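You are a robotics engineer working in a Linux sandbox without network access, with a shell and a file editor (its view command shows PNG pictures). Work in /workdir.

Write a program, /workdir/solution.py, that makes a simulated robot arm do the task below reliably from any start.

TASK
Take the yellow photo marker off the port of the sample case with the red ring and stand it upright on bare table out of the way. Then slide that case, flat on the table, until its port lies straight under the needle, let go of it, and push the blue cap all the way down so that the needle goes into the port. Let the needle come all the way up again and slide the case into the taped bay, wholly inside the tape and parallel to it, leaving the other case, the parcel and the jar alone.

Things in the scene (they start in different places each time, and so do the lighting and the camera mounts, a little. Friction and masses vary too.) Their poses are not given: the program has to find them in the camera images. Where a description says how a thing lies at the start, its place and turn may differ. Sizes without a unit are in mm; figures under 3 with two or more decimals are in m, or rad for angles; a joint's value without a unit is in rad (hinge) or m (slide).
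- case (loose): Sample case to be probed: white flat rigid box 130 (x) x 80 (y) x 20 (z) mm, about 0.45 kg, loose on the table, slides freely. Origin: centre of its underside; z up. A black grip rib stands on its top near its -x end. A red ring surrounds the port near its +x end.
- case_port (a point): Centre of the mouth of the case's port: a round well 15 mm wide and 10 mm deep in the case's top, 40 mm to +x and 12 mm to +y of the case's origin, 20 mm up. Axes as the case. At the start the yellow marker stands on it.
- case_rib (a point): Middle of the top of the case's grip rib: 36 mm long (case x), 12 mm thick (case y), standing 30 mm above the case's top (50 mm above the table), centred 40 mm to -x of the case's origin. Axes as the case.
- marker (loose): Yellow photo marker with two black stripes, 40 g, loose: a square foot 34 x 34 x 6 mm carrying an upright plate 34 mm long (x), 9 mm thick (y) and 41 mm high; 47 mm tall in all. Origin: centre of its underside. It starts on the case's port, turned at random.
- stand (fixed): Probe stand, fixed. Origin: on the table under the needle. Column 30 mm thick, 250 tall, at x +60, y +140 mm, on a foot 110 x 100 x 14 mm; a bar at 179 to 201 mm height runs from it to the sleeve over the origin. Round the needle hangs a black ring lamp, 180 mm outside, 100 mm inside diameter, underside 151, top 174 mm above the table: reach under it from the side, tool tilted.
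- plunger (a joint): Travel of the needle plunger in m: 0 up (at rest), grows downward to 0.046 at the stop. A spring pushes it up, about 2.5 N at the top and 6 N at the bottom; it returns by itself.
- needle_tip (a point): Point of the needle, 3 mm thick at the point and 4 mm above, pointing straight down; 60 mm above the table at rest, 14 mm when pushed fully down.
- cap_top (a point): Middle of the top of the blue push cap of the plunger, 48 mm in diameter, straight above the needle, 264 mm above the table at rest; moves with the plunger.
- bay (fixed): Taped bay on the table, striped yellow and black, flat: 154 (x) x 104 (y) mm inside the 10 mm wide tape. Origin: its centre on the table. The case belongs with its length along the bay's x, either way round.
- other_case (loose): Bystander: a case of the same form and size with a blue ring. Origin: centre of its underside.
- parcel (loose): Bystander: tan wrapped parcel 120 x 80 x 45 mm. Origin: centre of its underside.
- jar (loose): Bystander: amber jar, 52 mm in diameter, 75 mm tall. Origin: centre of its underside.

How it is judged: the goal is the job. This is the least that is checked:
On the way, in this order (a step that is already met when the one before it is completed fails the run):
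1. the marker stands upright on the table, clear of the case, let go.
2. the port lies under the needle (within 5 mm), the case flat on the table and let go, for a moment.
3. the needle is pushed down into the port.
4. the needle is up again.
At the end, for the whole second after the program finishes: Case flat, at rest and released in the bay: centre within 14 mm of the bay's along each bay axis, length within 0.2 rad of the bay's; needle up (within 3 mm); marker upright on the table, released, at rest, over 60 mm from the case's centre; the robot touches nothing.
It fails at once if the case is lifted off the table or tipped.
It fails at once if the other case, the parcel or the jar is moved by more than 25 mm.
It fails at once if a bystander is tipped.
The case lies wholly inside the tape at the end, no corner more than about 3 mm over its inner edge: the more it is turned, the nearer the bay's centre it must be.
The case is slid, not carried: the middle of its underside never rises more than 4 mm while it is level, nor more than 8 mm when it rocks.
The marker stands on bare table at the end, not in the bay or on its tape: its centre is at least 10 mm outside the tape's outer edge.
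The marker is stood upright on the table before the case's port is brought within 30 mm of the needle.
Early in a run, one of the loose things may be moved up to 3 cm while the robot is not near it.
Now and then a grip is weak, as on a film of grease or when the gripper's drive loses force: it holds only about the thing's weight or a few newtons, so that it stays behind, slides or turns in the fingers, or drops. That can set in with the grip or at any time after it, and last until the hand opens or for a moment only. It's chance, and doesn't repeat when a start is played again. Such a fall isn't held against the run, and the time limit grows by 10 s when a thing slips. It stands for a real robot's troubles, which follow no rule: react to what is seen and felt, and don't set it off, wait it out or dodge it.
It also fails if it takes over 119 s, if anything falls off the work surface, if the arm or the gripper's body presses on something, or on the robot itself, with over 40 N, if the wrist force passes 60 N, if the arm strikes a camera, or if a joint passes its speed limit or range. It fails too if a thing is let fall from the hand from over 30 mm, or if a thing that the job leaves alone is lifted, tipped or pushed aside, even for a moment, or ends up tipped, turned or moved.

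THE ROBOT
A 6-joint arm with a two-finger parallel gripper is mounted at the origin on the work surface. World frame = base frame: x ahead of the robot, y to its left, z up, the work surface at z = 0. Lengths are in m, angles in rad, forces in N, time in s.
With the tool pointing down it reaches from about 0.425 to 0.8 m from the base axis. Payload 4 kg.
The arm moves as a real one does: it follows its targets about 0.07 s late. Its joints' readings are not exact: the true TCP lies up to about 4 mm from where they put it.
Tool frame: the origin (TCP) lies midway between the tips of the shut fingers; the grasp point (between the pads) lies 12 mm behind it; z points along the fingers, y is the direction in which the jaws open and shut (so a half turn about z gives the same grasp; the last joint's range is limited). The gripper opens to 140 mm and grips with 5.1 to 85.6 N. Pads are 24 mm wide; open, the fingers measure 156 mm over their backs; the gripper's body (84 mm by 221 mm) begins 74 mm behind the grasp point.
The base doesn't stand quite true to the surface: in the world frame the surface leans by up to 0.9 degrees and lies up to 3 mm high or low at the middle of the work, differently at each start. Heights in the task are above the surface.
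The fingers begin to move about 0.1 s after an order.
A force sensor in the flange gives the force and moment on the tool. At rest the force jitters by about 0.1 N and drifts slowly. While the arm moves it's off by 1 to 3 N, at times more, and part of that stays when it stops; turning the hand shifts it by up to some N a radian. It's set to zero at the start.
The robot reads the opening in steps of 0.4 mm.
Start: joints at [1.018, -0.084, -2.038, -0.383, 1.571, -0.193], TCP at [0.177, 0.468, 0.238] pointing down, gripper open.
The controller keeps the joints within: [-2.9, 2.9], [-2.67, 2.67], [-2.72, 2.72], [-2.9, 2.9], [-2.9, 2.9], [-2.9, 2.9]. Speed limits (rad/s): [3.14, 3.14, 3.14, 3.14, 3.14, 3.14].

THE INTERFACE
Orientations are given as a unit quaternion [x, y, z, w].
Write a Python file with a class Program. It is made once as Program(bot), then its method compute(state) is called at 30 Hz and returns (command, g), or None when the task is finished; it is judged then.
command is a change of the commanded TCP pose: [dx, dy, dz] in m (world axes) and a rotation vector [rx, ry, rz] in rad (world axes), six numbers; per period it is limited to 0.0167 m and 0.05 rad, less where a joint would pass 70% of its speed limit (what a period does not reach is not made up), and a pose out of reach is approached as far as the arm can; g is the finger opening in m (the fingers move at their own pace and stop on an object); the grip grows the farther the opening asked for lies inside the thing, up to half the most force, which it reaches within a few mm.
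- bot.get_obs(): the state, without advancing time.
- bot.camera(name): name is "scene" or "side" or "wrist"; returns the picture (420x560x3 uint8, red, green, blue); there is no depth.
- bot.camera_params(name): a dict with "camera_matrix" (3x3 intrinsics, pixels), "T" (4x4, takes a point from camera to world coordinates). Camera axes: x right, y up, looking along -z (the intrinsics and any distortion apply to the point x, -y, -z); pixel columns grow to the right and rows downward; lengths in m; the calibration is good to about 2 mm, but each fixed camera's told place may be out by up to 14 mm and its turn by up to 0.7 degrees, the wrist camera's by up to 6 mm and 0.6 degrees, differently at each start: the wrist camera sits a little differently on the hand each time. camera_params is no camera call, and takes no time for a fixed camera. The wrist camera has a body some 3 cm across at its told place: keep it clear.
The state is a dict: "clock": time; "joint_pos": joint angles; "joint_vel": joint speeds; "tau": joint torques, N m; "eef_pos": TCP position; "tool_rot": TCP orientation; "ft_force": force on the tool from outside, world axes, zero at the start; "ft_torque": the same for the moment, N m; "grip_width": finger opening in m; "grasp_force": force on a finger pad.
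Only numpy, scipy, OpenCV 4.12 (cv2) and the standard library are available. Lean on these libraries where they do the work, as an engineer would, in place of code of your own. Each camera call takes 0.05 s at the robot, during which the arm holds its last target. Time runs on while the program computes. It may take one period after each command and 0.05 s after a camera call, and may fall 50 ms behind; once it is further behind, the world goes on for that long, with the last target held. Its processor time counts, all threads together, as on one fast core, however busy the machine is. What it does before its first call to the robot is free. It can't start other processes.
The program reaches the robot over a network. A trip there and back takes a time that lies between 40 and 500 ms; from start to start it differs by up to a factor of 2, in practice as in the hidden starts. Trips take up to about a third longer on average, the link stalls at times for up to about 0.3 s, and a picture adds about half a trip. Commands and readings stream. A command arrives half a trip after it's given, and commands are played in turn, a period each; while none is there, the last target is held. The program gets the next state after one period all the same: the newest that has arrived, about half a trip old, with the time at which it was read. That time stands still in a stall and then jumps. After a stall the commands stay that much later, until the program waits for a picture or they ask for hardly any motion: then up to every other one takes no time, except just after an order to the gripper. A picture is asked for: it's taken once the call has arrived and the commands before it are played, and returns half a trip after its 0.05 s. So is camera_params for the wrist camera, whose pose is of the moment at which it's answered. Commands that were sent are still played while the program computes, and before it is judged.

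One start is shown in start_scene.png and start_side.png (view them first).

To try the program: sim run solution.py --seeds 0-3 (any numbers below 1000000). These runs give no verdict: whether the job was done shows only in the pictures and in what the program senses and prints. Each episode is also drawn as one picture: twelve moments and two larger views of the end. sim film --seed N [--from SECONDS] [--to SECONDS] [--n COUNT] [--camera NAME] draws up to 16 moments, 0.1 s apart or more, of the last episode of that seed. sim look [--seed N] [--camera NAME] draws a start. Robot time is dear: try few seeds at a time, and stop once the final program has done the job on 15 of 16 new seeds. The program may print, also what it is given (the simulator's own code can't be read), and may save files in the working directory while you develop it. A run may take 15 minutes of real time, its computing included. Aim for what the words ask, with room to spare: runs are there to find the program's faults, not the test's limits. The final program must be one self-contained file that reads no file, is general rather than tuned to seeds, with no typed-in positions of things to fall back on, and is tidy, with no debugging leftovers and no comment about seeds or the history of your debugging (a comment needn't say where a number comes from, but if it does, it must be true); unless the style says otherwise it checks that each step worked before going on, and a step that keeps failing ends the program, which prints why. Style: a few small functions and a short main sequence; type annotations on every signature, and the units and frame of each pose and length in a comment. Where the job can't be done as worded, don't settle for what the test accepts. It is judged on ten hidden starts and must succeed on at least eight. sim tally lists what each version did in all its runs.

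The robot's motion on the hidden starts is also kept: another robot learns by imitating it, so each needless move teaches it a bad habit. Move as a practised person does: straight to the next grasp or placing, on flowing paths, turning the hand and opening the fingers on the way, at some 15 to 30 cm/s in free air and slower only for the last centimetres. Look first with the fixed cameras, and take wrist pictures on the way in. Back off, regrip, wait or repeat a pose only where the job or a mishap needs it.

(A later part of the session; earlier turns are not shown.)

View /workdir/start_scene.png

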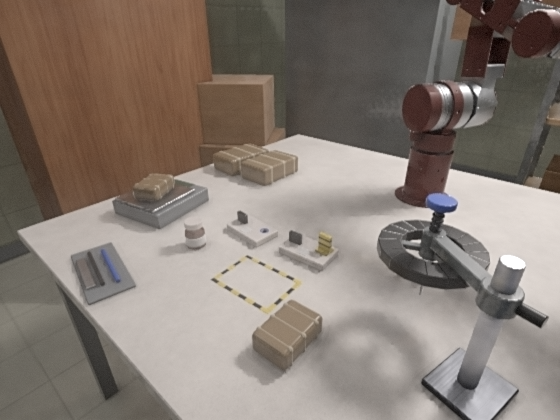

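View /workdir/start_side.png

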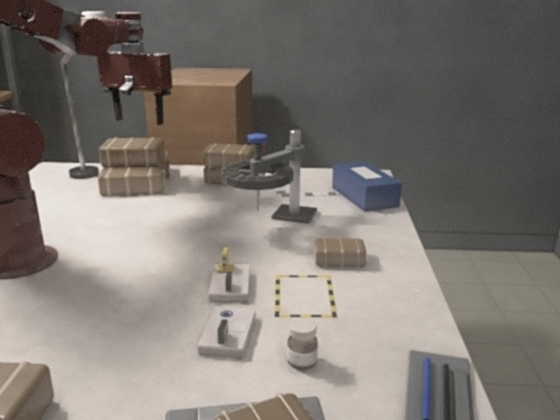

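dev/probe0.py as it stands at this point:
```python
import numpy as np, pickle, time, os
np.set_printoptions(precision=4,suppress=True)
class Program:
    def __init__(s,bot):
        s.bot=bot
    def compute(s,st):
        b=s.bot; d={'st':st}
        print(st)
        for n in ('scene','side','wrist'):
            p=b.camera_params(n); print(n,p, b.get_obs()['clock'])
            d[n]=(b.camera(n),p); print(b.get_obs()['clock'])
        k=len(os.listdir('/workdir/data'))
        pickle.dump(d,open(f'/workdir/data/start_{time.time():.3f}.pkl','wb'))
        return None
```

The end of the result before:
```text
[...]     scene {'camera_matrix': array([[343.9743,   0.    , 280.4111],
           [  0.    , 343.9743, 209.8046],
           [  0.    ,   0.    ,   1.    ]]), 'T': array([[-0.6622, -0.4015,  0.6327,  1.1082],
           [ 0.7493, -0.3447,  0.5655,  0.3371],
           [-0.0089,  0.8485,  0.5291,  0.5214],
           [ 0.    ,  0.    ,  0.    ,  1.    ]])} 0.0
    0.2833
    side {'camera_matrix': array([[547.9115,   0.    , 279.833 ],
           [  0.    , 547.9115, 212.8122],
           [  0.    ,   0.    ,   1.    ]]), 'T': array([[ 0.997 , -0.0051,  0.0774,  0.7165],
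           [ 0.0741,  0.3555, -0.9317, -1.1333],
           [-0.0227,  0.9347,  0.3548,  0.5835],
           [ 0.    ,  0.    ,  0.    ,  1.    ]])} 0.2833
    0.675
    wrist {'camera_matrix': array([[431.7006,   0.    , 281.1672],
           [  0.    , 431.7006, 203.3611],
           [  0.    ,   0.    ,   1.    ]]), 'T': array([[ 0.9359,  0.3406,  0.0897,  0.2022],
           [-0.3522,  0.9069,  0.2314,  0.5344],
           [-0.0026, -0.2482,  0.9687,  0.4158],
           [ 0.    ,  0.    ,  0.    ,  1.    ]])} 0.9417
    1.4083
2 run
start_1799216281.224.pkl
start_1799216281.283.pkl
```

```bash
cd /workdir; cat > dev/u.py <<'E'
import numpy as np, pickle, glob, cv2
from scipy.spatial.transform import Rotation as R
np.set_printoptions(precision=4,suppress=True,linewidth=150)
def proj(p,P):
    T=p['T'];c=(np.asarray(P)-T[:3,3])@T[:3,:3]*[1,-1,-1]
    u=c@p['camera_matrix'].T
    return u[...,:2]/u[...,2:]
def ortho(im,p,z=0,x0=.2,x1=1.0,y0=-.5,y1=.5,res=.001):
    X,Y=np.meshgrid(np.arange(x0,x1,res),np.arange(y1,y0,-res))
    uv=proj(p,np.dstack([X,Y,X*0+z])).astype('f4')
    return cv2.remap(im,uv[...,0],uv[...,1],cv2.INTER_CUBIC)
def ray(p,uv):
    d=np.linalg.inv(p['camera_matrix'])@[uv[0],uv[1],1]*[1,-1,-1]
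    d=p['T'][:3,:3]@d
    return p['T'][:3,3],d/np.linalg.norm(d)
def onz(p,uv,z):
    o,d=ray(p,uv);return o+d*(z-o[2])/d[2]
E
cat > dev/a.py <<'E'
from u import *
for i,f in enumerate(sorted(glob.glob('../data/start*'))):
    d=pickle.load(open(f,'rb'))
    st=d['st'];Rt=R.from_quat(st['tool_rot']).as_matrix();T=d['wrist'][1]['T']
    print(Rt,Rt.T@(T[:3,3]-st['eef_pos']),Rt.T@T[:3,:3],sep='\n')
    o=np.hstack([ortho(*d[n]) for n in('scene','side')])
    for k in range(0,1000,100): o[k]//=2
    for k in range(0,1600,100): o[:,k]//=2
    cv2.imwrite(f'../o{i}.png',o[...,::-1])
E
cd dev; python3 a.py
```

View /workdir/o0.png

View /workdir/o1.png

```text
[[ 0.3529  0.9356 -0.0074]
 [ 0.9355 -0.353  -0.0119]
 [-0.0137 -0.0027 -0.9999]]
[ 0.0712  0.0006 -0.1812]
[[ 0.0008  0.9709  0.2394]
 [ 1.     -0.0009  0.0005]
 [ 0.0007  0.2394 -0.9709]]
[[ 0.3528  0.9357 -0.005 ]
 [ 0.9356 -0.3529 -0.0079]
 [-0.0092 -0.0019 -1.    ]]
[ 0.0712  0.0006 -0.1813]
[[ 0.0007  0.971   0.2393]
 [ 1.     -0.0009  0.0005]
 [ 0.0007  0.2393 -0.971 ]]
```

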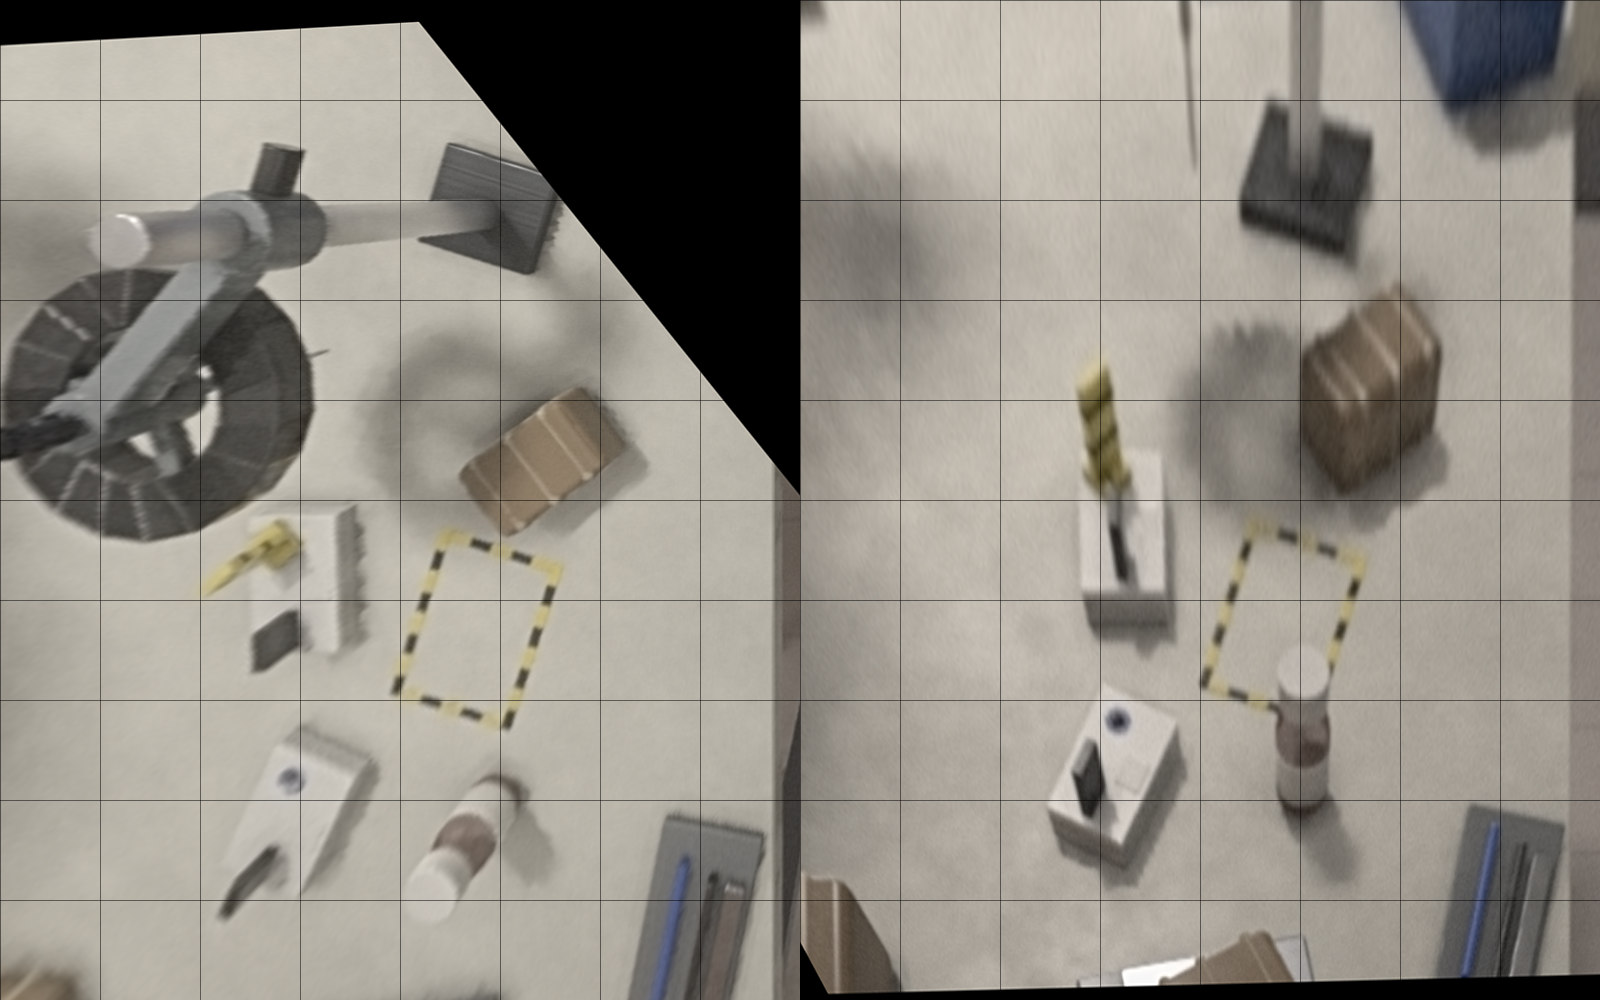

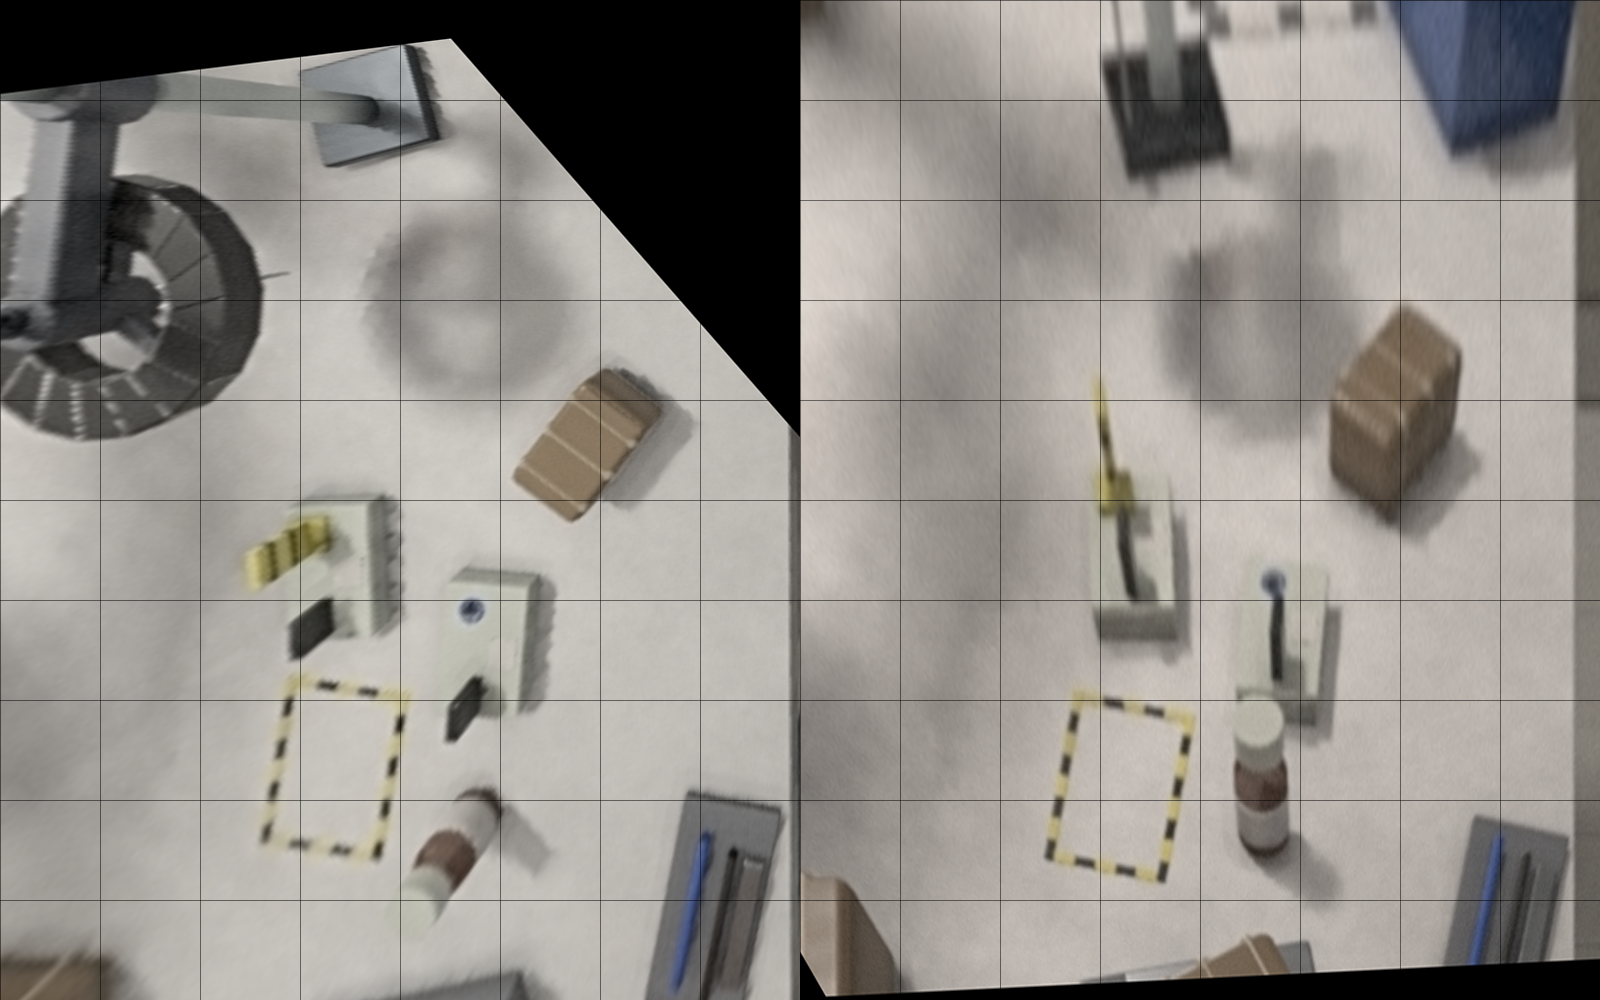

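```bash
cd /workdir; rm data/*; cat > dev/probe0.py <<'E'
import numpy as np, pickle, time, os
class Program:
    def __init__(s,bot):
        s.bot=bot
    def compute(s,st):
        b=s.bot; d={'st':st}
        for n in ('scene','side','wrist'):
            d[n]=(b.camera(n),b.camera_params(n))
        k=f'{time.time():.3f}'
        print(k, b.get_obs()['clock'])
        pickle.dump(d,open(f'/workdir/data/start_{k}.pkl','wb'))
        return None
E
sim run dev/probe0.py --seeds 0-15 > r.txt; python3 - <<'E'
import re,os
t=open('/workdir/r.txt').read()
for s,k,c in re.findall(r'seed (\d+):.*?printed:\s+(\S+) (\S+)',t,re.S):
    os.rename(f'/workdir/data/start_{k}.pkl',f'/workdir/data/s{int(s):03d}.pkl'); print(s,c)
E
cat > dev/probe1.py <<'E'
import numpy as np, pickle, time
from scipy.spatial.transform import Rotation as R
def rot(yaw,tilt): return R.from_euler('ZYX',[yaw,-tilt,np.pi])
class Program:
    def __init__(s,bot):
        s.bot=bot; s.log=[]; s.pics=[]; s.g=None
    def move(s,p,r,T,g):
        p0,r0=s.p.copy(),s.r; n=int(T*30); rv=(r*r0.inv()).as_rotvec()
        a0,a1=np.arctan2(p0[1],p0[0]),np.arctan2(p[1],p[0]); q0,q1=np.hypot(*p0[:2]),np.hypot(*p[:2])
        for i in range(1,n+1):
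            u=i/n;u=u**3*(10-15*u+6*u*u)
            a=a0+(a1-a0)*u;q=q0+(q1-q0)*u
            pp=np.array([q*np.cos(a),q*np.sin(a),p0[2]+(p[2]-p0[2])*u]); rr=R.from_rotvec(rv*u)*r0
            c=np.r_[pp-s.p,(rr*s.r.inv()).as_rotvec()]; s.p,s.r=pp,rr
            yield c,g
    def wait(s,n,g):
        for i in range(n): yield np.zeros(6),g
    def pic(s):
        t0=s.bot.get_obs();im=s.bot.camera('wrist');t1=s.bot.get_obs();p=s.bot.camera_params('wrist')
        s.pics.append((im,p,t0,t1))
    def run(s):
        s.p=s.st['eef_pos'].copy();s.r=R.from_quat(s.st['tool_rot'])
        yield from s.move(np.array([.45,.05,.28]),rot(np.pi/2,0),2.2,.05)
        yield from s.move(np.array([.52,-.03,.17]),rot(np.pi/2,0),1.2,.05)
        s.pic()
        yield from s.wait(10,.05)
        yield from s.move(np.array([.52,-.14,.10]),rot(np.pi/2,.85),1.5,.05)
        s.pic()
        yield from s.move(np.array([.55,.05,.10]),rot(np.pi/2,.85),1.5,.05)
        s.pic()
        yield from s.move(np.array([.55,.10,.035]),rot(np.pi/2,.85),1.,0)
        s.pic()
        # touch the table slowly
        yield from s.wait(20,0)
        f0=s.st['ft_force'][2]
        while s.st['ft_force'][2]-f0<8 and s.p[2]>-.01:
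            s.p[2]-=.0002; yield np.array([0,0,-.0002,0,0,0]),0
        yield from s.wait(20,0)
        yield from s.move(s.p+[0,0,.02],s.r,.6,0)
        yield from s.wait(15,0)
        pickle.dump((s.log,s.pics),open('/workdir/data/p1.pkl','wb'))
    def compute(s,st):
        s.st=st
        if s.g is None: s.g=s.run()
        c=next(s.g,None); s.log.append((st,s.p.copy(),s.r.as_quat())); return c
E
sim run dev/probe1.py --seeds 0
```

```text
0 1.35
1 1.3417
2 1.1667
3 1.2667
4 1.4667
5 1.4417
6 1.2833
7 1.025
8 1.425
9 1.0083
10 1.1333
11 1.0167
12 1.4583
13 1.0
14 1.5833
15 1.325
seed 0: ran (19.81 s)
  peaks (forces smoothed over 0.04 s; joint_speed as a share of its limit): {'wrist_N': 43.97, 'joint_speed': 0.4}
seed 0 drawn, picture: /workdir/pics/film_19_0.png
1 run
```

View /workdir/pics/film_19_0.png

```bash
cd /workdir/dev; cat > b.py <<'E'
from u import *
log,pics=pickle.load(open('../data/p1.pkl','rb'))
cv2.imwrite('../m0.png',np.vstack([np.hstack([p[0] for p in pics[:2]]),np.hstack([p[0] for p in pics[2:]])])[...,::-1].repeat(3,0).repeat(3,1)[::2,::2])
for i,(st,p,q) in enumerate(log):
    if i%8==0 or i>len(log)-90 and i%2==0: print(i,round(st['clock'],2),p,(st['eef_pos']-p)*1e3,(R.from_quat(st['tool_rot'])*R.from_quat(q).inv()).as_rotvec(),st['ft_force'].round(1),st['joint_pos'].round(2),round(st['grip_width'],4),round(st['grasp_force'],1))
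for im,p,t0,t1 in pics:
    Rt=R.from_quat(t1['tool_rot']).as_matrix()
    print(t0['clock'],t1['clock'],t0['eef_pos'],t1['eef_pos'],Rt.T@(p['T'][:3,3]-t1['eef_pos']))
E
python3 b.py
```

View /workdir/m0.png

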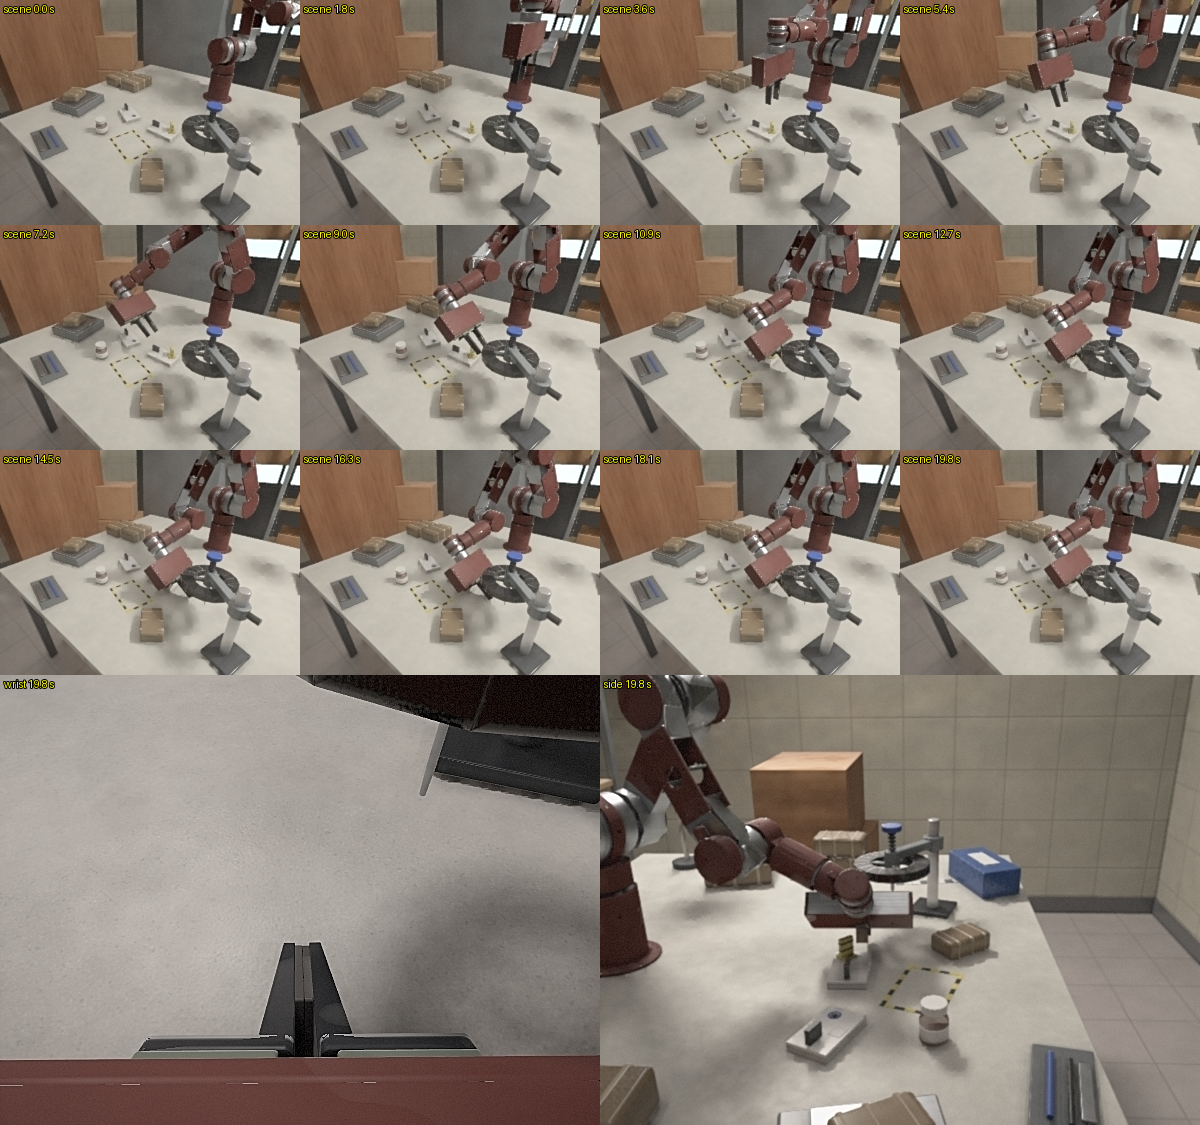

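```text
0 0.0 [0.174  0.4638 0.2326] [-0.0169  0.0079 -0.0016] [-0.  0. -0.] [0. 0. 0.] [ 1.02 -0.08 -2.05 -0.38  1.57 -0.19] 0.1405 0.0
8 0.16 [0.1841 0.4589 0.2336] [-10.0614   4.8301  -0.9816] [-0.0003  0.0001 -0.0074] [-0.1  0.1 -0.2] [ 1.02 -0.08 -2.05 -0.38  1.57 -0.19] 0.1405 0.0
16 0.39 [0.2274 0.4347 0.2379] [-49.7735  28.8916  -3.2416] [ 0.0023 -0.0013 -0.0365] [-1.6  0.2  0.4] [ 1.01 -0.09 -2.04 -0.38  1.57 -0.2 ] 0.1146 0.0
24 0.68 [0.2997 0.3792 0.246 ] [-87.6     69.5335  -4.618 ] [ 0.0084 -0.0046 -0.0727] [-3.   1.4  0.1] [ 0.94 -0.1  -2.04 -0.37  1.57 -0.3 ] 0.0537 0.0
32 0.96 [0.3741 0.2911 0.2563] [-95.1771 112.1632  -7.4641] [ 0.0086 -0.0043 -0.1   ] [-2.1  0.7 -0. ] [ 0.77 -0.13 -2.05 -0.35  1.57 -0.52] 0.05 0.0
40 1.18 [0.4242 0.1898 0.2667] [-82.7076 151.9455  -9.9483] [ 0.0083 -0.0031 -0.1183] [-0.3 -0.3  0. ] [ 0.58 -0.17 -2.05 -0.32  1.57 -0.77] 0.05 0.0
48 1.49 [0.4451 0.1059 0.2747] [-30.2302 117.7032  -5.2025] [ 0.0096 -0.0031 -0.0854] [-0.   1.1  0.2] [ 0.29 -0.22 -2.05 -0.26  1.58 -1.16] 0.05 0.0
56 1.75 [0.4496 0.0602 0.279 ] [-6.9306 73.2015 -1.5094] [ 0.0105 -0.0014 -0.053 ] [-1.   0.7 -0.7] [ 0.08 -0.26 -2.05 -0.22  1.58 -1.43] 0.05 0.0
64 2.0 [0.45 0.05 0.28] [ 0.6703 26.2824  3.01  ] [ 0.0119 -0.0017 -0.0197] [-1.6 -0.8  0.3] [-0.05 -0.28 -2.05 -0.2   1.58 -1.6 ] 0.05 0.0
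72 2.27 [0.4541 0.0463 0.2741] [-1.9715  8.2128 11.3436] [ 0.0133 -0.0023 -0.0021] [-2.   0.4  0.1] [-0.1  -0.29 -2.05 -0.19  1.58 -1.67] 0.05 0.0
80 2.52 [0.4757 0.0249 0.2419] [-22.7638  29.1297  43.7968] [ 0.0139 -0.0038  0.0013] [-2.8  0.8 -0.2] [-0.1  -0.29 -2.05 -0.19  1.58 -1.67] 0.05 0.0
88 2.81 [ 0.5036 -0.0076  0.1978] [-34.0427  46.2822  64.4231] [ 0.0137 -0.0046  0.0012] [-2.   0.6  0.4] [-0.13 -0.22 -2.07 -0.29  1.58 -1.7 ] 0.05 0.0
96 3.05 [ 0.5186 -0.028   0.1724] [-24.0914  38.6549  49.1726] [ 0.0141 -0.0009 -0.0002] [ 0.7 -1.4  1.5] [-0.18 -0.08 -2.09 -0.44  1.58 -1.75] 0.05 0.0
104 4.14 [ 0.52 -0.03  0.17] [2.6951 4.0196 6.0241] [ 0.0138 -0.0031 -0.0001] [-2.4 -0.1 -0.3] [-0.24  0.1  -2.08 -0.61  1.58 -1.81] 0.05 0.0
112 4.41 [ 0.52 -0.03  0.17] [2.6763 4.0309 6.0118] [ 0.0137 -0.0031 -0.    ] [-1.9  0.4 -0.1] [-0.24  0.1  -2.08 -0.61  1.58 -1.81] 0.05 0.0
120 4.66 [ 0.5206 -0.0363  0.1659] [ 2.0593 10.2713 10.069 ] [-0.0355 -0.0031 -0.0001] [-2.   0.2 -0. ] [-0.24  0.1  -2.08 -0.61  1.58 -1.81] 0.05 0.0
128 4.92 [ 0.5223 -0.0604  0.1504] [ 0.8657 33.3418 25.2367] [-0.2092 -0.0058  0.0015] [-1.5  1.2  1. ] [-0.25  0.1  -2.08 -0.61  1.6  -1.82] 0.05 0.0
136 5.2 [ 0.5228 -0.096   0.1278] [ 1.5293 50.4229 35.435 ] [-0.3399 -0.0043  0.0011] [-1.8 -0.3  0.3] [-0.35  0.13 -2.06 -0.56  1.73 -1.93] 0.05 0.0
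144 5.47 [ 0.5213 -0.1264  0.1085] [ 3.8273 45.3341 32.1814] [-0.3081 -0.0024 -0.0005] [-2.1 -0.2  2.7] [-0.52  0.24 -1.95 -0.39  1.95 -2.14] 0.05 0.0
152 5.74 [ 0.5201 -0.1393  0.1004] [ 3.3996 23.3119 17.7203] [-0.1465  0.0002 -0.0024] [-1.2 -1.9  4.2] [-0.66  0.4  -1.75 -0.11  2.11 -2.36] 0.05 0.0
160 6.68 [ 0.5204 -0.1389  0.1   ] [2.0678 3.0861 5.6721] [ 0.0138 -0.0015 -0.0018] [-1.3 -1.1  3.8] [-0.72  0.54 -1.56  0.13  2.18 -2.51] 0.05 0.0
168 6.93 [ 0.5272 -0.1178  0.1   ] [ -4.6627 -18.1139   5.8401] [ 0.0138 -0.0018 -0.0021] [-2.  -1.2  3.9] [-0.72  0.54 -1.56  0.13  2.18 -2.51] 0.05 0.0
176 7.21 [ 0.5399 -0.0666  0.1   ] [-12.5541 -55.5611   5.9941] [ 0.0136 -0.0019 -0.0028] [-2.4 -1.9  3.9] [-0.7   0.53 -1.58  0.1   2.19 -2.48] 0.05 0.0
184 7.44 [ 0.5484 -0.0045  0.1   ] [-12.3847 -87.5166   5.9661] [ 0.0127 -0.0016 -0.004 ] [-3.6 -3.3  3.3] [-0.65  0.51 -1.64  0.04  2.22 -2.44] 0.05 0.0
192 7.74 [0.5501 0.0387 0.1   ] [ -1.2762 -60.5054   6.3064] [ 0.0133 -0.0023 -0.0006] [-2.  -0.6  4.2] [-0.54  0.46 -1.77 -0.11  2.28 -2.32] 0.05 0.0
200 8.01 [0.55 0.05 0.1 ] [  2.1798 -19.3675   6.2534] [ 0.0134 -0.0019  0.0006] [-2.4 -1.5  3.6] [-0.46  0.44 -1.86 -0.25  2.32 -2.22] 0.05 0.0
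208 8.93 [0.5502 0.0543 0.0944] [ 2.4902 -0.3321 11.7789] [ 0.0134 -0.0023 -0.0021] [-2.  -1.6  4.2] [-0.42  0.43 -1.9  -0.32  2.34 -2.18] 0.05 0.0
216 9.22 [0.5506 0.0749 0.0675] [  2.8995 -20.2175  36.8231] [ 0.0127 -0.0041 -0.0038] [-2.2 -2.9  4.5] [-0.42  0.43 -1.91 -0.33  2.34 -2.17] 0.031 0.0
224 9.45 [0.5502 0.0956 0.0406] [  3.4233 -26.4246  44.858 ] [ 0.0131 -0.0031 -0.0033] [-1.7 -1.6  5. ] [-0.4   0.48 -1.94 -0.43  2.35 -2.14] 0.0007 0.0
232 9.76 [0.55  0.1   0.035] [ 4.2007 -7.5717 20.3376] [ 0.0131 -0.0043 -0.0038] [ 0.2 -3.   6.3] [-0.36  0.56 -1.98 -0.59  2.37 -2.09] 0.0004 0.0
240 10.68 [0.55  0.1   0.035] [2.6028 3.9104 5.8747] [ 0.0137 -0.0019 -0.0023] [-1.6 -1.3  4.1] [-0.34  0.61 -2.   -0.67  2.37 -2.07] 0.0004 0.0
248 10.97 [0.55  0.1   0.035] [2.5569 4.0339 5.8656] [ 0.0137 -0.0019 -0.0021] [-1.9 -1.8  4.1] [-0.34  0.61 -2.   -0.67  2.37 -2.07] 0.0004 0.0
256 11.25 [0.55  0.1   0.034] [2.5571 4.0429 6.8737] [ 0.0137 -0.0019 -0.0021] [-1.9 -1.5  3.9] [-0.34  0.61 -2.   -0.67  2.37 -2.07] 0.0004 0.0
264 11.53 [0.55   0.1    0.0324] [2.7802 3.9772 8.5712] [ 0.0134 -0.0028 -0.0021] [-2.2 -1.5  4.4] [-0.34  0.61 -2.   -0.67  2.37 -2.07] 0.0004 0.0
272 11.8 [0.55   0.1    0.0308] [2.5755 4.0168 8.1936] [ 0.0136 -0.0021 -0.0021] [-1.5 -1.3  4.3] [-0.34  0.61 -2.   -0.67  2.37 -2.07] 0.0004 0.0
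280 12.03 [0.55   0.1    0.0292] [2.3781 4.1196 8.1789] [ 0.0139 -0.0016 -0.0021] [-1.8 -1.7  3.6] [-0.34  0.62 -2.   -0.67  2.37 -2.07] 0.0004 0.0
288 12.31 [0.55   0.1    0.0276] [2.2509 4.1482 7.96  ] [ 0.014  -0.0012 -0.0021] [-2.  -1.2  4.1] [-0.34  0.62 -2.   -0.68  2.37 -2.07] 0.0004 0.0
296 12.59 [0.55  0.1   0.026] [2.474  4.0678 7.9915] [ 0.0138 -0.0017 -0.0021] [-2.  -0.9  3.9] [-0.34  0.63 -2.   -0.68  2.37 -2.07] 0.0004 0.0
304 12.85 [0.55   0.1    0.0244] [2.5295 4.0574 8.1316] [ 0.0138 -0.0018 -0.0021] [-1.9 -1.1  4.1] [-0.34  0.63 -2.   -0.69  2.37 -2.07] 0.0004 0.0
312 13.1 [0.55   0.1    0.0228] [2.5385 4.0472 8.2309] [ 0.0138 -0.0018 -0.0021] [-1.5 -1.1  3.8] [-0.34  0.64 -2.   -0.69  2.37 -2.07] 0.0004 0.0
320 13.4 [0.55   0.1    0.0212] [2.5407 4.0502 8.034 ] [ 0.0138 -0.0018 -0.0021] [-2.  -1.3  4.1] [-0.34  0.64 -2.   -0.7   2.37 -2.07] 0.0004 0.0
328 13.66 [0.55   0.1    0.0196] [2.5439 4.0518 8.0874] [ 0.0138 -0.0018 -0.0021] [-1.8 -1.6  4.1] [-0.34  0.65 -2.   -0.7   2.37 -2.07] 0.0004 0.0
336 13.91 [0.55  0.1   0.018] [2.5465 4.0473 8.1876] [ 0.0138 -0.0018 -0.0021] [-2.  -1.3  4.5] [-0.34  0.65 -2.   -0.71  2.37 -2.07] 0.0004 0.0
344 14.2 [0.55   0.1    0.0164] [2.5375 4.0533 8.0332] [ 0.0138 -0.0018 -0.0021] [-1.8 -1.   4.1] [-0.34  0.66 -2.   -0.71  2.37 -2.07] 0.0004 0.0
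352 14.43 [0.55   0.1    0.0148] [2.5441 4.0502 8.2894] [ 0.0138 -0.0018 -0.0021] [-2.  -1.3  3.9] [-0.34  0.66 -1.99 -0.72  2.37 -2.07] 0.0004 0.0
360 14.71 [0.55   0.1    0.0132] [2.541  4.0543 8.1855] [ 0.0138 -0.0018 -0.0021] [-1.8 -1.4  4. ] [-0.34  0.67 -1.99 -0.72  2.37 -2.07] 0.0004 0.0
368 14.97 [0.55   0.1    0.0116] [2.5372 4.0551 8.1822] [ 0.0138 -0.0018 -0.0021] [-1.9 -1.2  4. ] [-0.34  0.67 -1.99 -0.72  2.37 -2.07] 0.0004 0.0
376 15.25 [0.55 0.1  0.01] [2.535  4.056  8.1318] [ 0.0138 -0.0018 -0.0021] [-1.9 -1.2  4.4] [-0.34  0.68 -1.99 -0.73  2.37 -2.07] 0.0004 0.0
378 15.32 [0.55   0.1    0.0096] [2.5346 4.0524 8.0815] [ 0.0138 -0.0018 -0.0021] [-2.1 -1.3  4. ] [-0.34  0.68 -1.99 -0.73  2.37 -2.07] 0.0004 0.0
380 15.4 [0.55   0.1    0.0092] [2.5389 4.0518 8.0353] [ 0.0138 -0.0018 -0.0021] [-2.  -1.5  4.2] [-0.34  0.68 -1.99 -0.73  2.37 -2.07] 0.0004 0.0
382 15.47 [0.55   0.1    0.0088] [2.5373 4.0561 8.034 ] [ 0.0138 -0.0018 -0.0021] [-1.9 -1.5  4. ] [-0.34  0.68 -1.99 -0.73  2.37 -2.07] 0.0004 0.0
384 15.53 [0.55   0.1    0.0084] [2.5385 4.0514 8.0336] [ 0.0138 -0.0018 -0.0021] [-2.1 -1.6  3.9] [-0.34  0.68 -1.99 -0.73  2.37 -2.07] 0.0004 0.0
386 15.59 [0.55  0.1   0.008] [2.5345 4.0519 8.08  ] [ 0.0138 -0.0018 -0.0021] [-2.1 -1.7  4.3] [-0.34  0.68 -1.99 -0.73  2.37 -2.07] 0.0004 0.0
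388 15.64 [0.55   0.1    0.0076] [2.5453 4.0453 8.1917] [ 0.0138 -0.0018 -0.0021] [-1.6 -1.7  4. ] [-0.34  0.68 -1.99 -0.74  2.37 -2.07] 0.0004 0.0
390 15.69 [0.55   0.1    0.0072] [2.5383 4.0575 8.2862] [ 0.0138 -0.0018 -0.0021] [-1.8 -1.6  3.7] [-0.34  0.68 -1.99 -0.74  2.37 -2.07] 0.0004 0.0
392 15.74 [0.55   0.1    0.0068] [2.5338 4.0525 8.3813] [ 0.0138 -0.0018 -0.0021] [-1.4 -1.4  4.1] [-0.34  0.68 -1.99 -0.74  2.37 -2.07] 0.0004 0.0
394 15.81 [0.55   0.1    0.0064] [2.5338 4.0552 8.3826] [ 0.0138 -0.0018 -0.0021] [-1.8 -1.6  4. ] [-0.34  0.69 -1.99 -0.74  2.37 -2.07] 0.0004 0.0
396 15.93 [0.55  0.1   0.006] [2.5143 4.0585 8.0607] [ 0.0138 -0.0017 -0.0021] [-1.6 -1.   4.1] [-0.34  0.69 -1.99 -0.74  2.37 -2.07] 0.0004 0.0
398 15.98 [0.55   0.1    0.0056] [2.5515 4.0555 8.2032] [ 0.0138 -0.0019 -0.0021] [-1.7 -0.9  3.9] [-0.34  0.69 -1.99 -0.74  2.37 -2.07] 0.0004 0.0
400 16.03 [0.55   0.1    0.0052] [2.563  4.0417 8.3089] [ 0.0137 -0.0019 -0.0021] [-1.7 -1.3  4.2] [-0.34  0.69 -1.99 -0.74  2.37 -2.07] 0.0004 0.0
402 16.1 [0.55   0.1    0.0048] [2.5438 4.049  8.2914] [ 0.0138 -0.0018 -0.0021] [-1.4 -1.   4.3] [-0.34  0.69 -1.99 -0.74  2.37 -2.07] 0.0004 0.0
404 16.19 [0.55   0.1    0.0044] [2.5222 4.0586 8.1246] [ 0.0138 -0.0018 -0.0021] [-1.4 -1.   3.9] [-0.34  0.69 -1.99 -0.74  2.37 -2.07] 0.0004 0.0
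406 16.25 [0.55  0.1   0.004] [2.5358 4.0486 8.1816] [ 0.0138 -0.0018 -0.0021] [-1.7 -1.3  4. ] [-0.34  0.69 -1.99 -0.75  2.37 -2.07] 0.0004 0.0
408 16.33 [0.55   0.1    0.0036] [2.538  4.0589 8.0875] [ 0.0138 -0.0018 -0.0021] [-2.1 -1.3  4.3] [-0.34  0.7  -1.99 -0.75  2.37 -2.07] 0.0004 0.1
410 16.4 [0.55   0.1    0.0032] [2.6655 4.0833 8.2809] [ 0.0141 -0.0021 -0.0024] [-4.2 -1.8  6.8] [-0.34  0.7  -1.99 -0.75  2.37 -2.07] 0.0004 1.4
412 16.4 [0.55   0.1    0.0028] [2.6655 4.0833 8.6809] [ 0.0141 -0.0021 -0.0024] [-4.2 -1.8  6.8] [-0.34  0.7  -1.99 -0.75  2.37 -2.07] 0.0004 1.4
414 16.5 [0.55   0.1    0.0028] [2.8132 4.1255 8.4316] [ 0.0147 -0.0024 -0.0029] [-8.1 -2.8 12.8] [-0.34  0.7  -1.99 -0.75  2.37 -2.07] 0.0004 4.5
416 16.55 [0.55   0.1    0.0028] [2.8793 4.1375 8.3351] [ 0.015  -0.0026 -0.0032] [-11.   -3.3  16.5] [-0.34  0.7  -1.99 -0.75  2.37 -2.07] 0.0004 6.2
418 16.66 [0.55   0.1    0.0028] [2.983  4.1697 8.1607] [ 0.0158 -0.0028 -0.004 ] [-16.7  -5.6  23.7] [-0.34  0.7  -1.99 -0.75  2.37 -2.07] 0.0004 9.8
420 16.74 [0.55   0.1    0.0028] [3.0659 4.1877 8.0421] [ 0.0163 -0.0029 -0.0046] [-21.7  -7.5  29.8] [-0.34  0.7  -1.99 -0.75  2.37 -2.07] 0.0004 12.9
422 16.79 [0.55   0.1    0.0028] [3.1017 4.1998 7.964 ] [ 0.0167 -0.003  -0.0051] [-25.2  -8.8  33.4] [-0.34  0.7  -1.99 -0.75  2.37 -2.07] 0.0004 14.9
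424 16.83 [0.55   0.1    0.0028] [3.1409 4.21   7.911 ] [ 0.017  -0.003  -0.0054] [-27.8  -9.4  36.9] [-0.34  0.7  -1.99 -0.75  2.38 -2.07] 0.0004 16.6
426 16.93 [0.55   0.1    0.0028] [3.1535 4.2143 7.8951] [ 0.0171 -0.0031 -0.0055] [-28.4  -9.9  37.9] [-0.34  0.7  -1.99 -0.75  2.38 -2.07] 0.0004 17.0
428 16.99 [0.55   0.1    0.0028] [3.1506 4.2192 7.893 ] [ 0.0172 -0.003  -0.0056] [-28.6 -10.   38.1] [-0.34  0.7  -1.99 -0.75  2.38 -2.07] 0.0004 17.0
430 17.06 [0.55   0.1    0.0028] [3.1578 4.2113 7.9   ] [ 0.0171 -0.0031 -0.0055] [-28.5  -9.7  38.1] [-0.34  0.7  -1.99 -0.75  2.38 -2.07] 0.0004 17.0
432 17.13 [0.55   0.1    0.0028] [3.1501 4.2117 7.8931] [ 0.0172 -0.003  -0.0056] [-28.5  -9.8  38. ] [-0.34  0.7  -1.99 -0.75  2.38 -2.07] 0.0004 17.0
434 17.18 [0.55  0.1   0.003] [3.1481 4.2179 7.6596] [ 0.0171 -0.003  -0.0055] [-28.5  -9.8  37.9] [-0.34  0.7  -1.99 -0.75  2.38 -2.07] 0.0004 17.0
436 17.24 [0.55   0.1    0.0043] [3.1483 4.2095 6.3626] [ 0.0172 -0.003  -0.0056] [-28.3  -9.7  38. ] [-0.34  0.7  -1.99 -0.75  2.38 -2.07] 0.0004 17.0
438 17.34 [0.55  0.1   0.007] [3.1551 4.2096 3.6979] [ 0.0172 -0.0031 -0.0056] [-28.4  -9.8  37.9] [-0.34  0.7  -1.99 -0.75  2.38 -2.07] 0.0004 17.0
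440 17.38 [0.55   0.1    0.0107] [ 3.1528  4.2085 -0.0408] [ 0.0172 -0.003  -0.0056] [-28.2 -10.   38. ] [-0.34  0.7  -1.99 -0.75  2.38 -2.07] 0.0004 17.0
442 17.45 [0.55   0.1    0.0149] [ 3.153   4.2077 -4.1728] [ 0.0171 -0.003  -0.0056] [-28.6  -9.8  38.1] [-0.34  0.7  -1.99 -0.75  2.38 -2.07] 0.0004 17.0
444 17.53 [0.55   0.1    0.0186] [ 3.1396  4.2042 -7.8822] [ 0.0171 -0.0031 -0.0055] [-27.2  -9.3  35.7] [-0.34  0.7  -1.99 -0.75  2.38 -2.07] 0.0004 16.2
446 17.6 [0.55   0.1    0.0213] [  2.9636   4.166  -10.2394] [ 0.0159 -0.0025 -0.0043] [-14.6  -5.3  19.2] [-0.34  0.7  -1.99 -0.75  2.37 -2.07] 0.0004 8.1
448 17.66 [0.55   0.1    0.0226] [  2.5228   4.0589 -10.6609] [ 0.0135 -0.001  -0.0023] [-2.2 -0.7  2.8] [-0.34  0.69 -1.99 -0.75  2.37 -2.07] 0.0004 0.0
450 17.73 [0.55   0.1    0.0228] [ 2.3475  3.9249 -7.6821] [ 0.0135 -0.0001 -0.0025] [-2.9 -1.   2.9] [-0.34  0.68 -1.99 -0.74  2.37 -2.07] 0.0004 0.0
452 17.76 [0.55   0.1    0.0228] [ 2.6293  3.8106 -5.4774] [ 0.0131 -0.0011 -0.0024] [-3.5 -1.4  3.4] [-0.34  0.68 -1.99 -0.73  2.37 -2.07] 0.0004 0.0
454 17.82 [0.55   0.1    0.0228] [ 3.9037  3.7153 -2.5044] [ 0.0125 -0.005  -0.002 ] [ 0.6 -1.1  4.5] [-0.34  0.67 -1.99 -0.73  2.37 -2.07] 0.0004 0.0
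456 17.9 [0.55   0.1    0.0228] [ 1.8731  4.0071 -0.2071] [ 0.0137  0.0007 -0.0022] [-2.4 -0.8  2.4] [-0.34  0.66 -2.   -0.71  2.37 -2.07] 0.0004 0.0
458 17.99 [0.55   0.1    0.0228] [3.0696 4.0232 5.0869] [ 0.0129 -0.0034 -0.0017] [-1.9 -0.6  4.6] [-0.34  0.65 -2.   -0.7   2.37 -2.07] 0.0004 0.0
460 18.07 [0.55   0.1    0.0228] [3.3621 3.6934 6.5995] [ 0.0125 -0.0042 -0.002 ] [-1.6 -1.   4.8] [-0.34  0.64 -2.   -0.7   2.37 -2.07] 0.0004 0.0
462 18.14 [0.55   0.1    0.0228] [2.5591 4.1571 6.0617] [ 0.0131 -0.0021 -0.0015] [-2.2 -1.2  3.8] [-0.34  0.64 -2.   -0.7   2.37 -2.07] 0.0004 0.0
464 18.21 [0.55   0.1    0.0228] [2.4407 3.9632 5.9765] [ 0.0132 -0.0017 -0.002 ] [-2.3 -1.5  3.4] [-0.34  0.64 -2.   -0.7   2.37 -2.07] 0.0004 0.0
3.275 3.75 [ 0.5112 -0.0114  0.1911] [ 0.5226 -0.0259  0.1757] [ 0.0712  0.0005 -0.1816]
5.9 6.3667 [ 0.5222 -0.1298  0.1088] [ 0.5223 -0.1358  0.1053] [ 0.0713  0.0005 -0.1816]
8.075 8.5167 [0.5523 0.0398 0.1063] [0.5527 0.0542 0.1062] [ 0.0711  0.0005 -0.1814]
9.7583 10.1917 [0.5542 0.0924 0.0553] [0.5526 0.1039 0.0407] [ 0.0713  0.0005 -0.1814]
```

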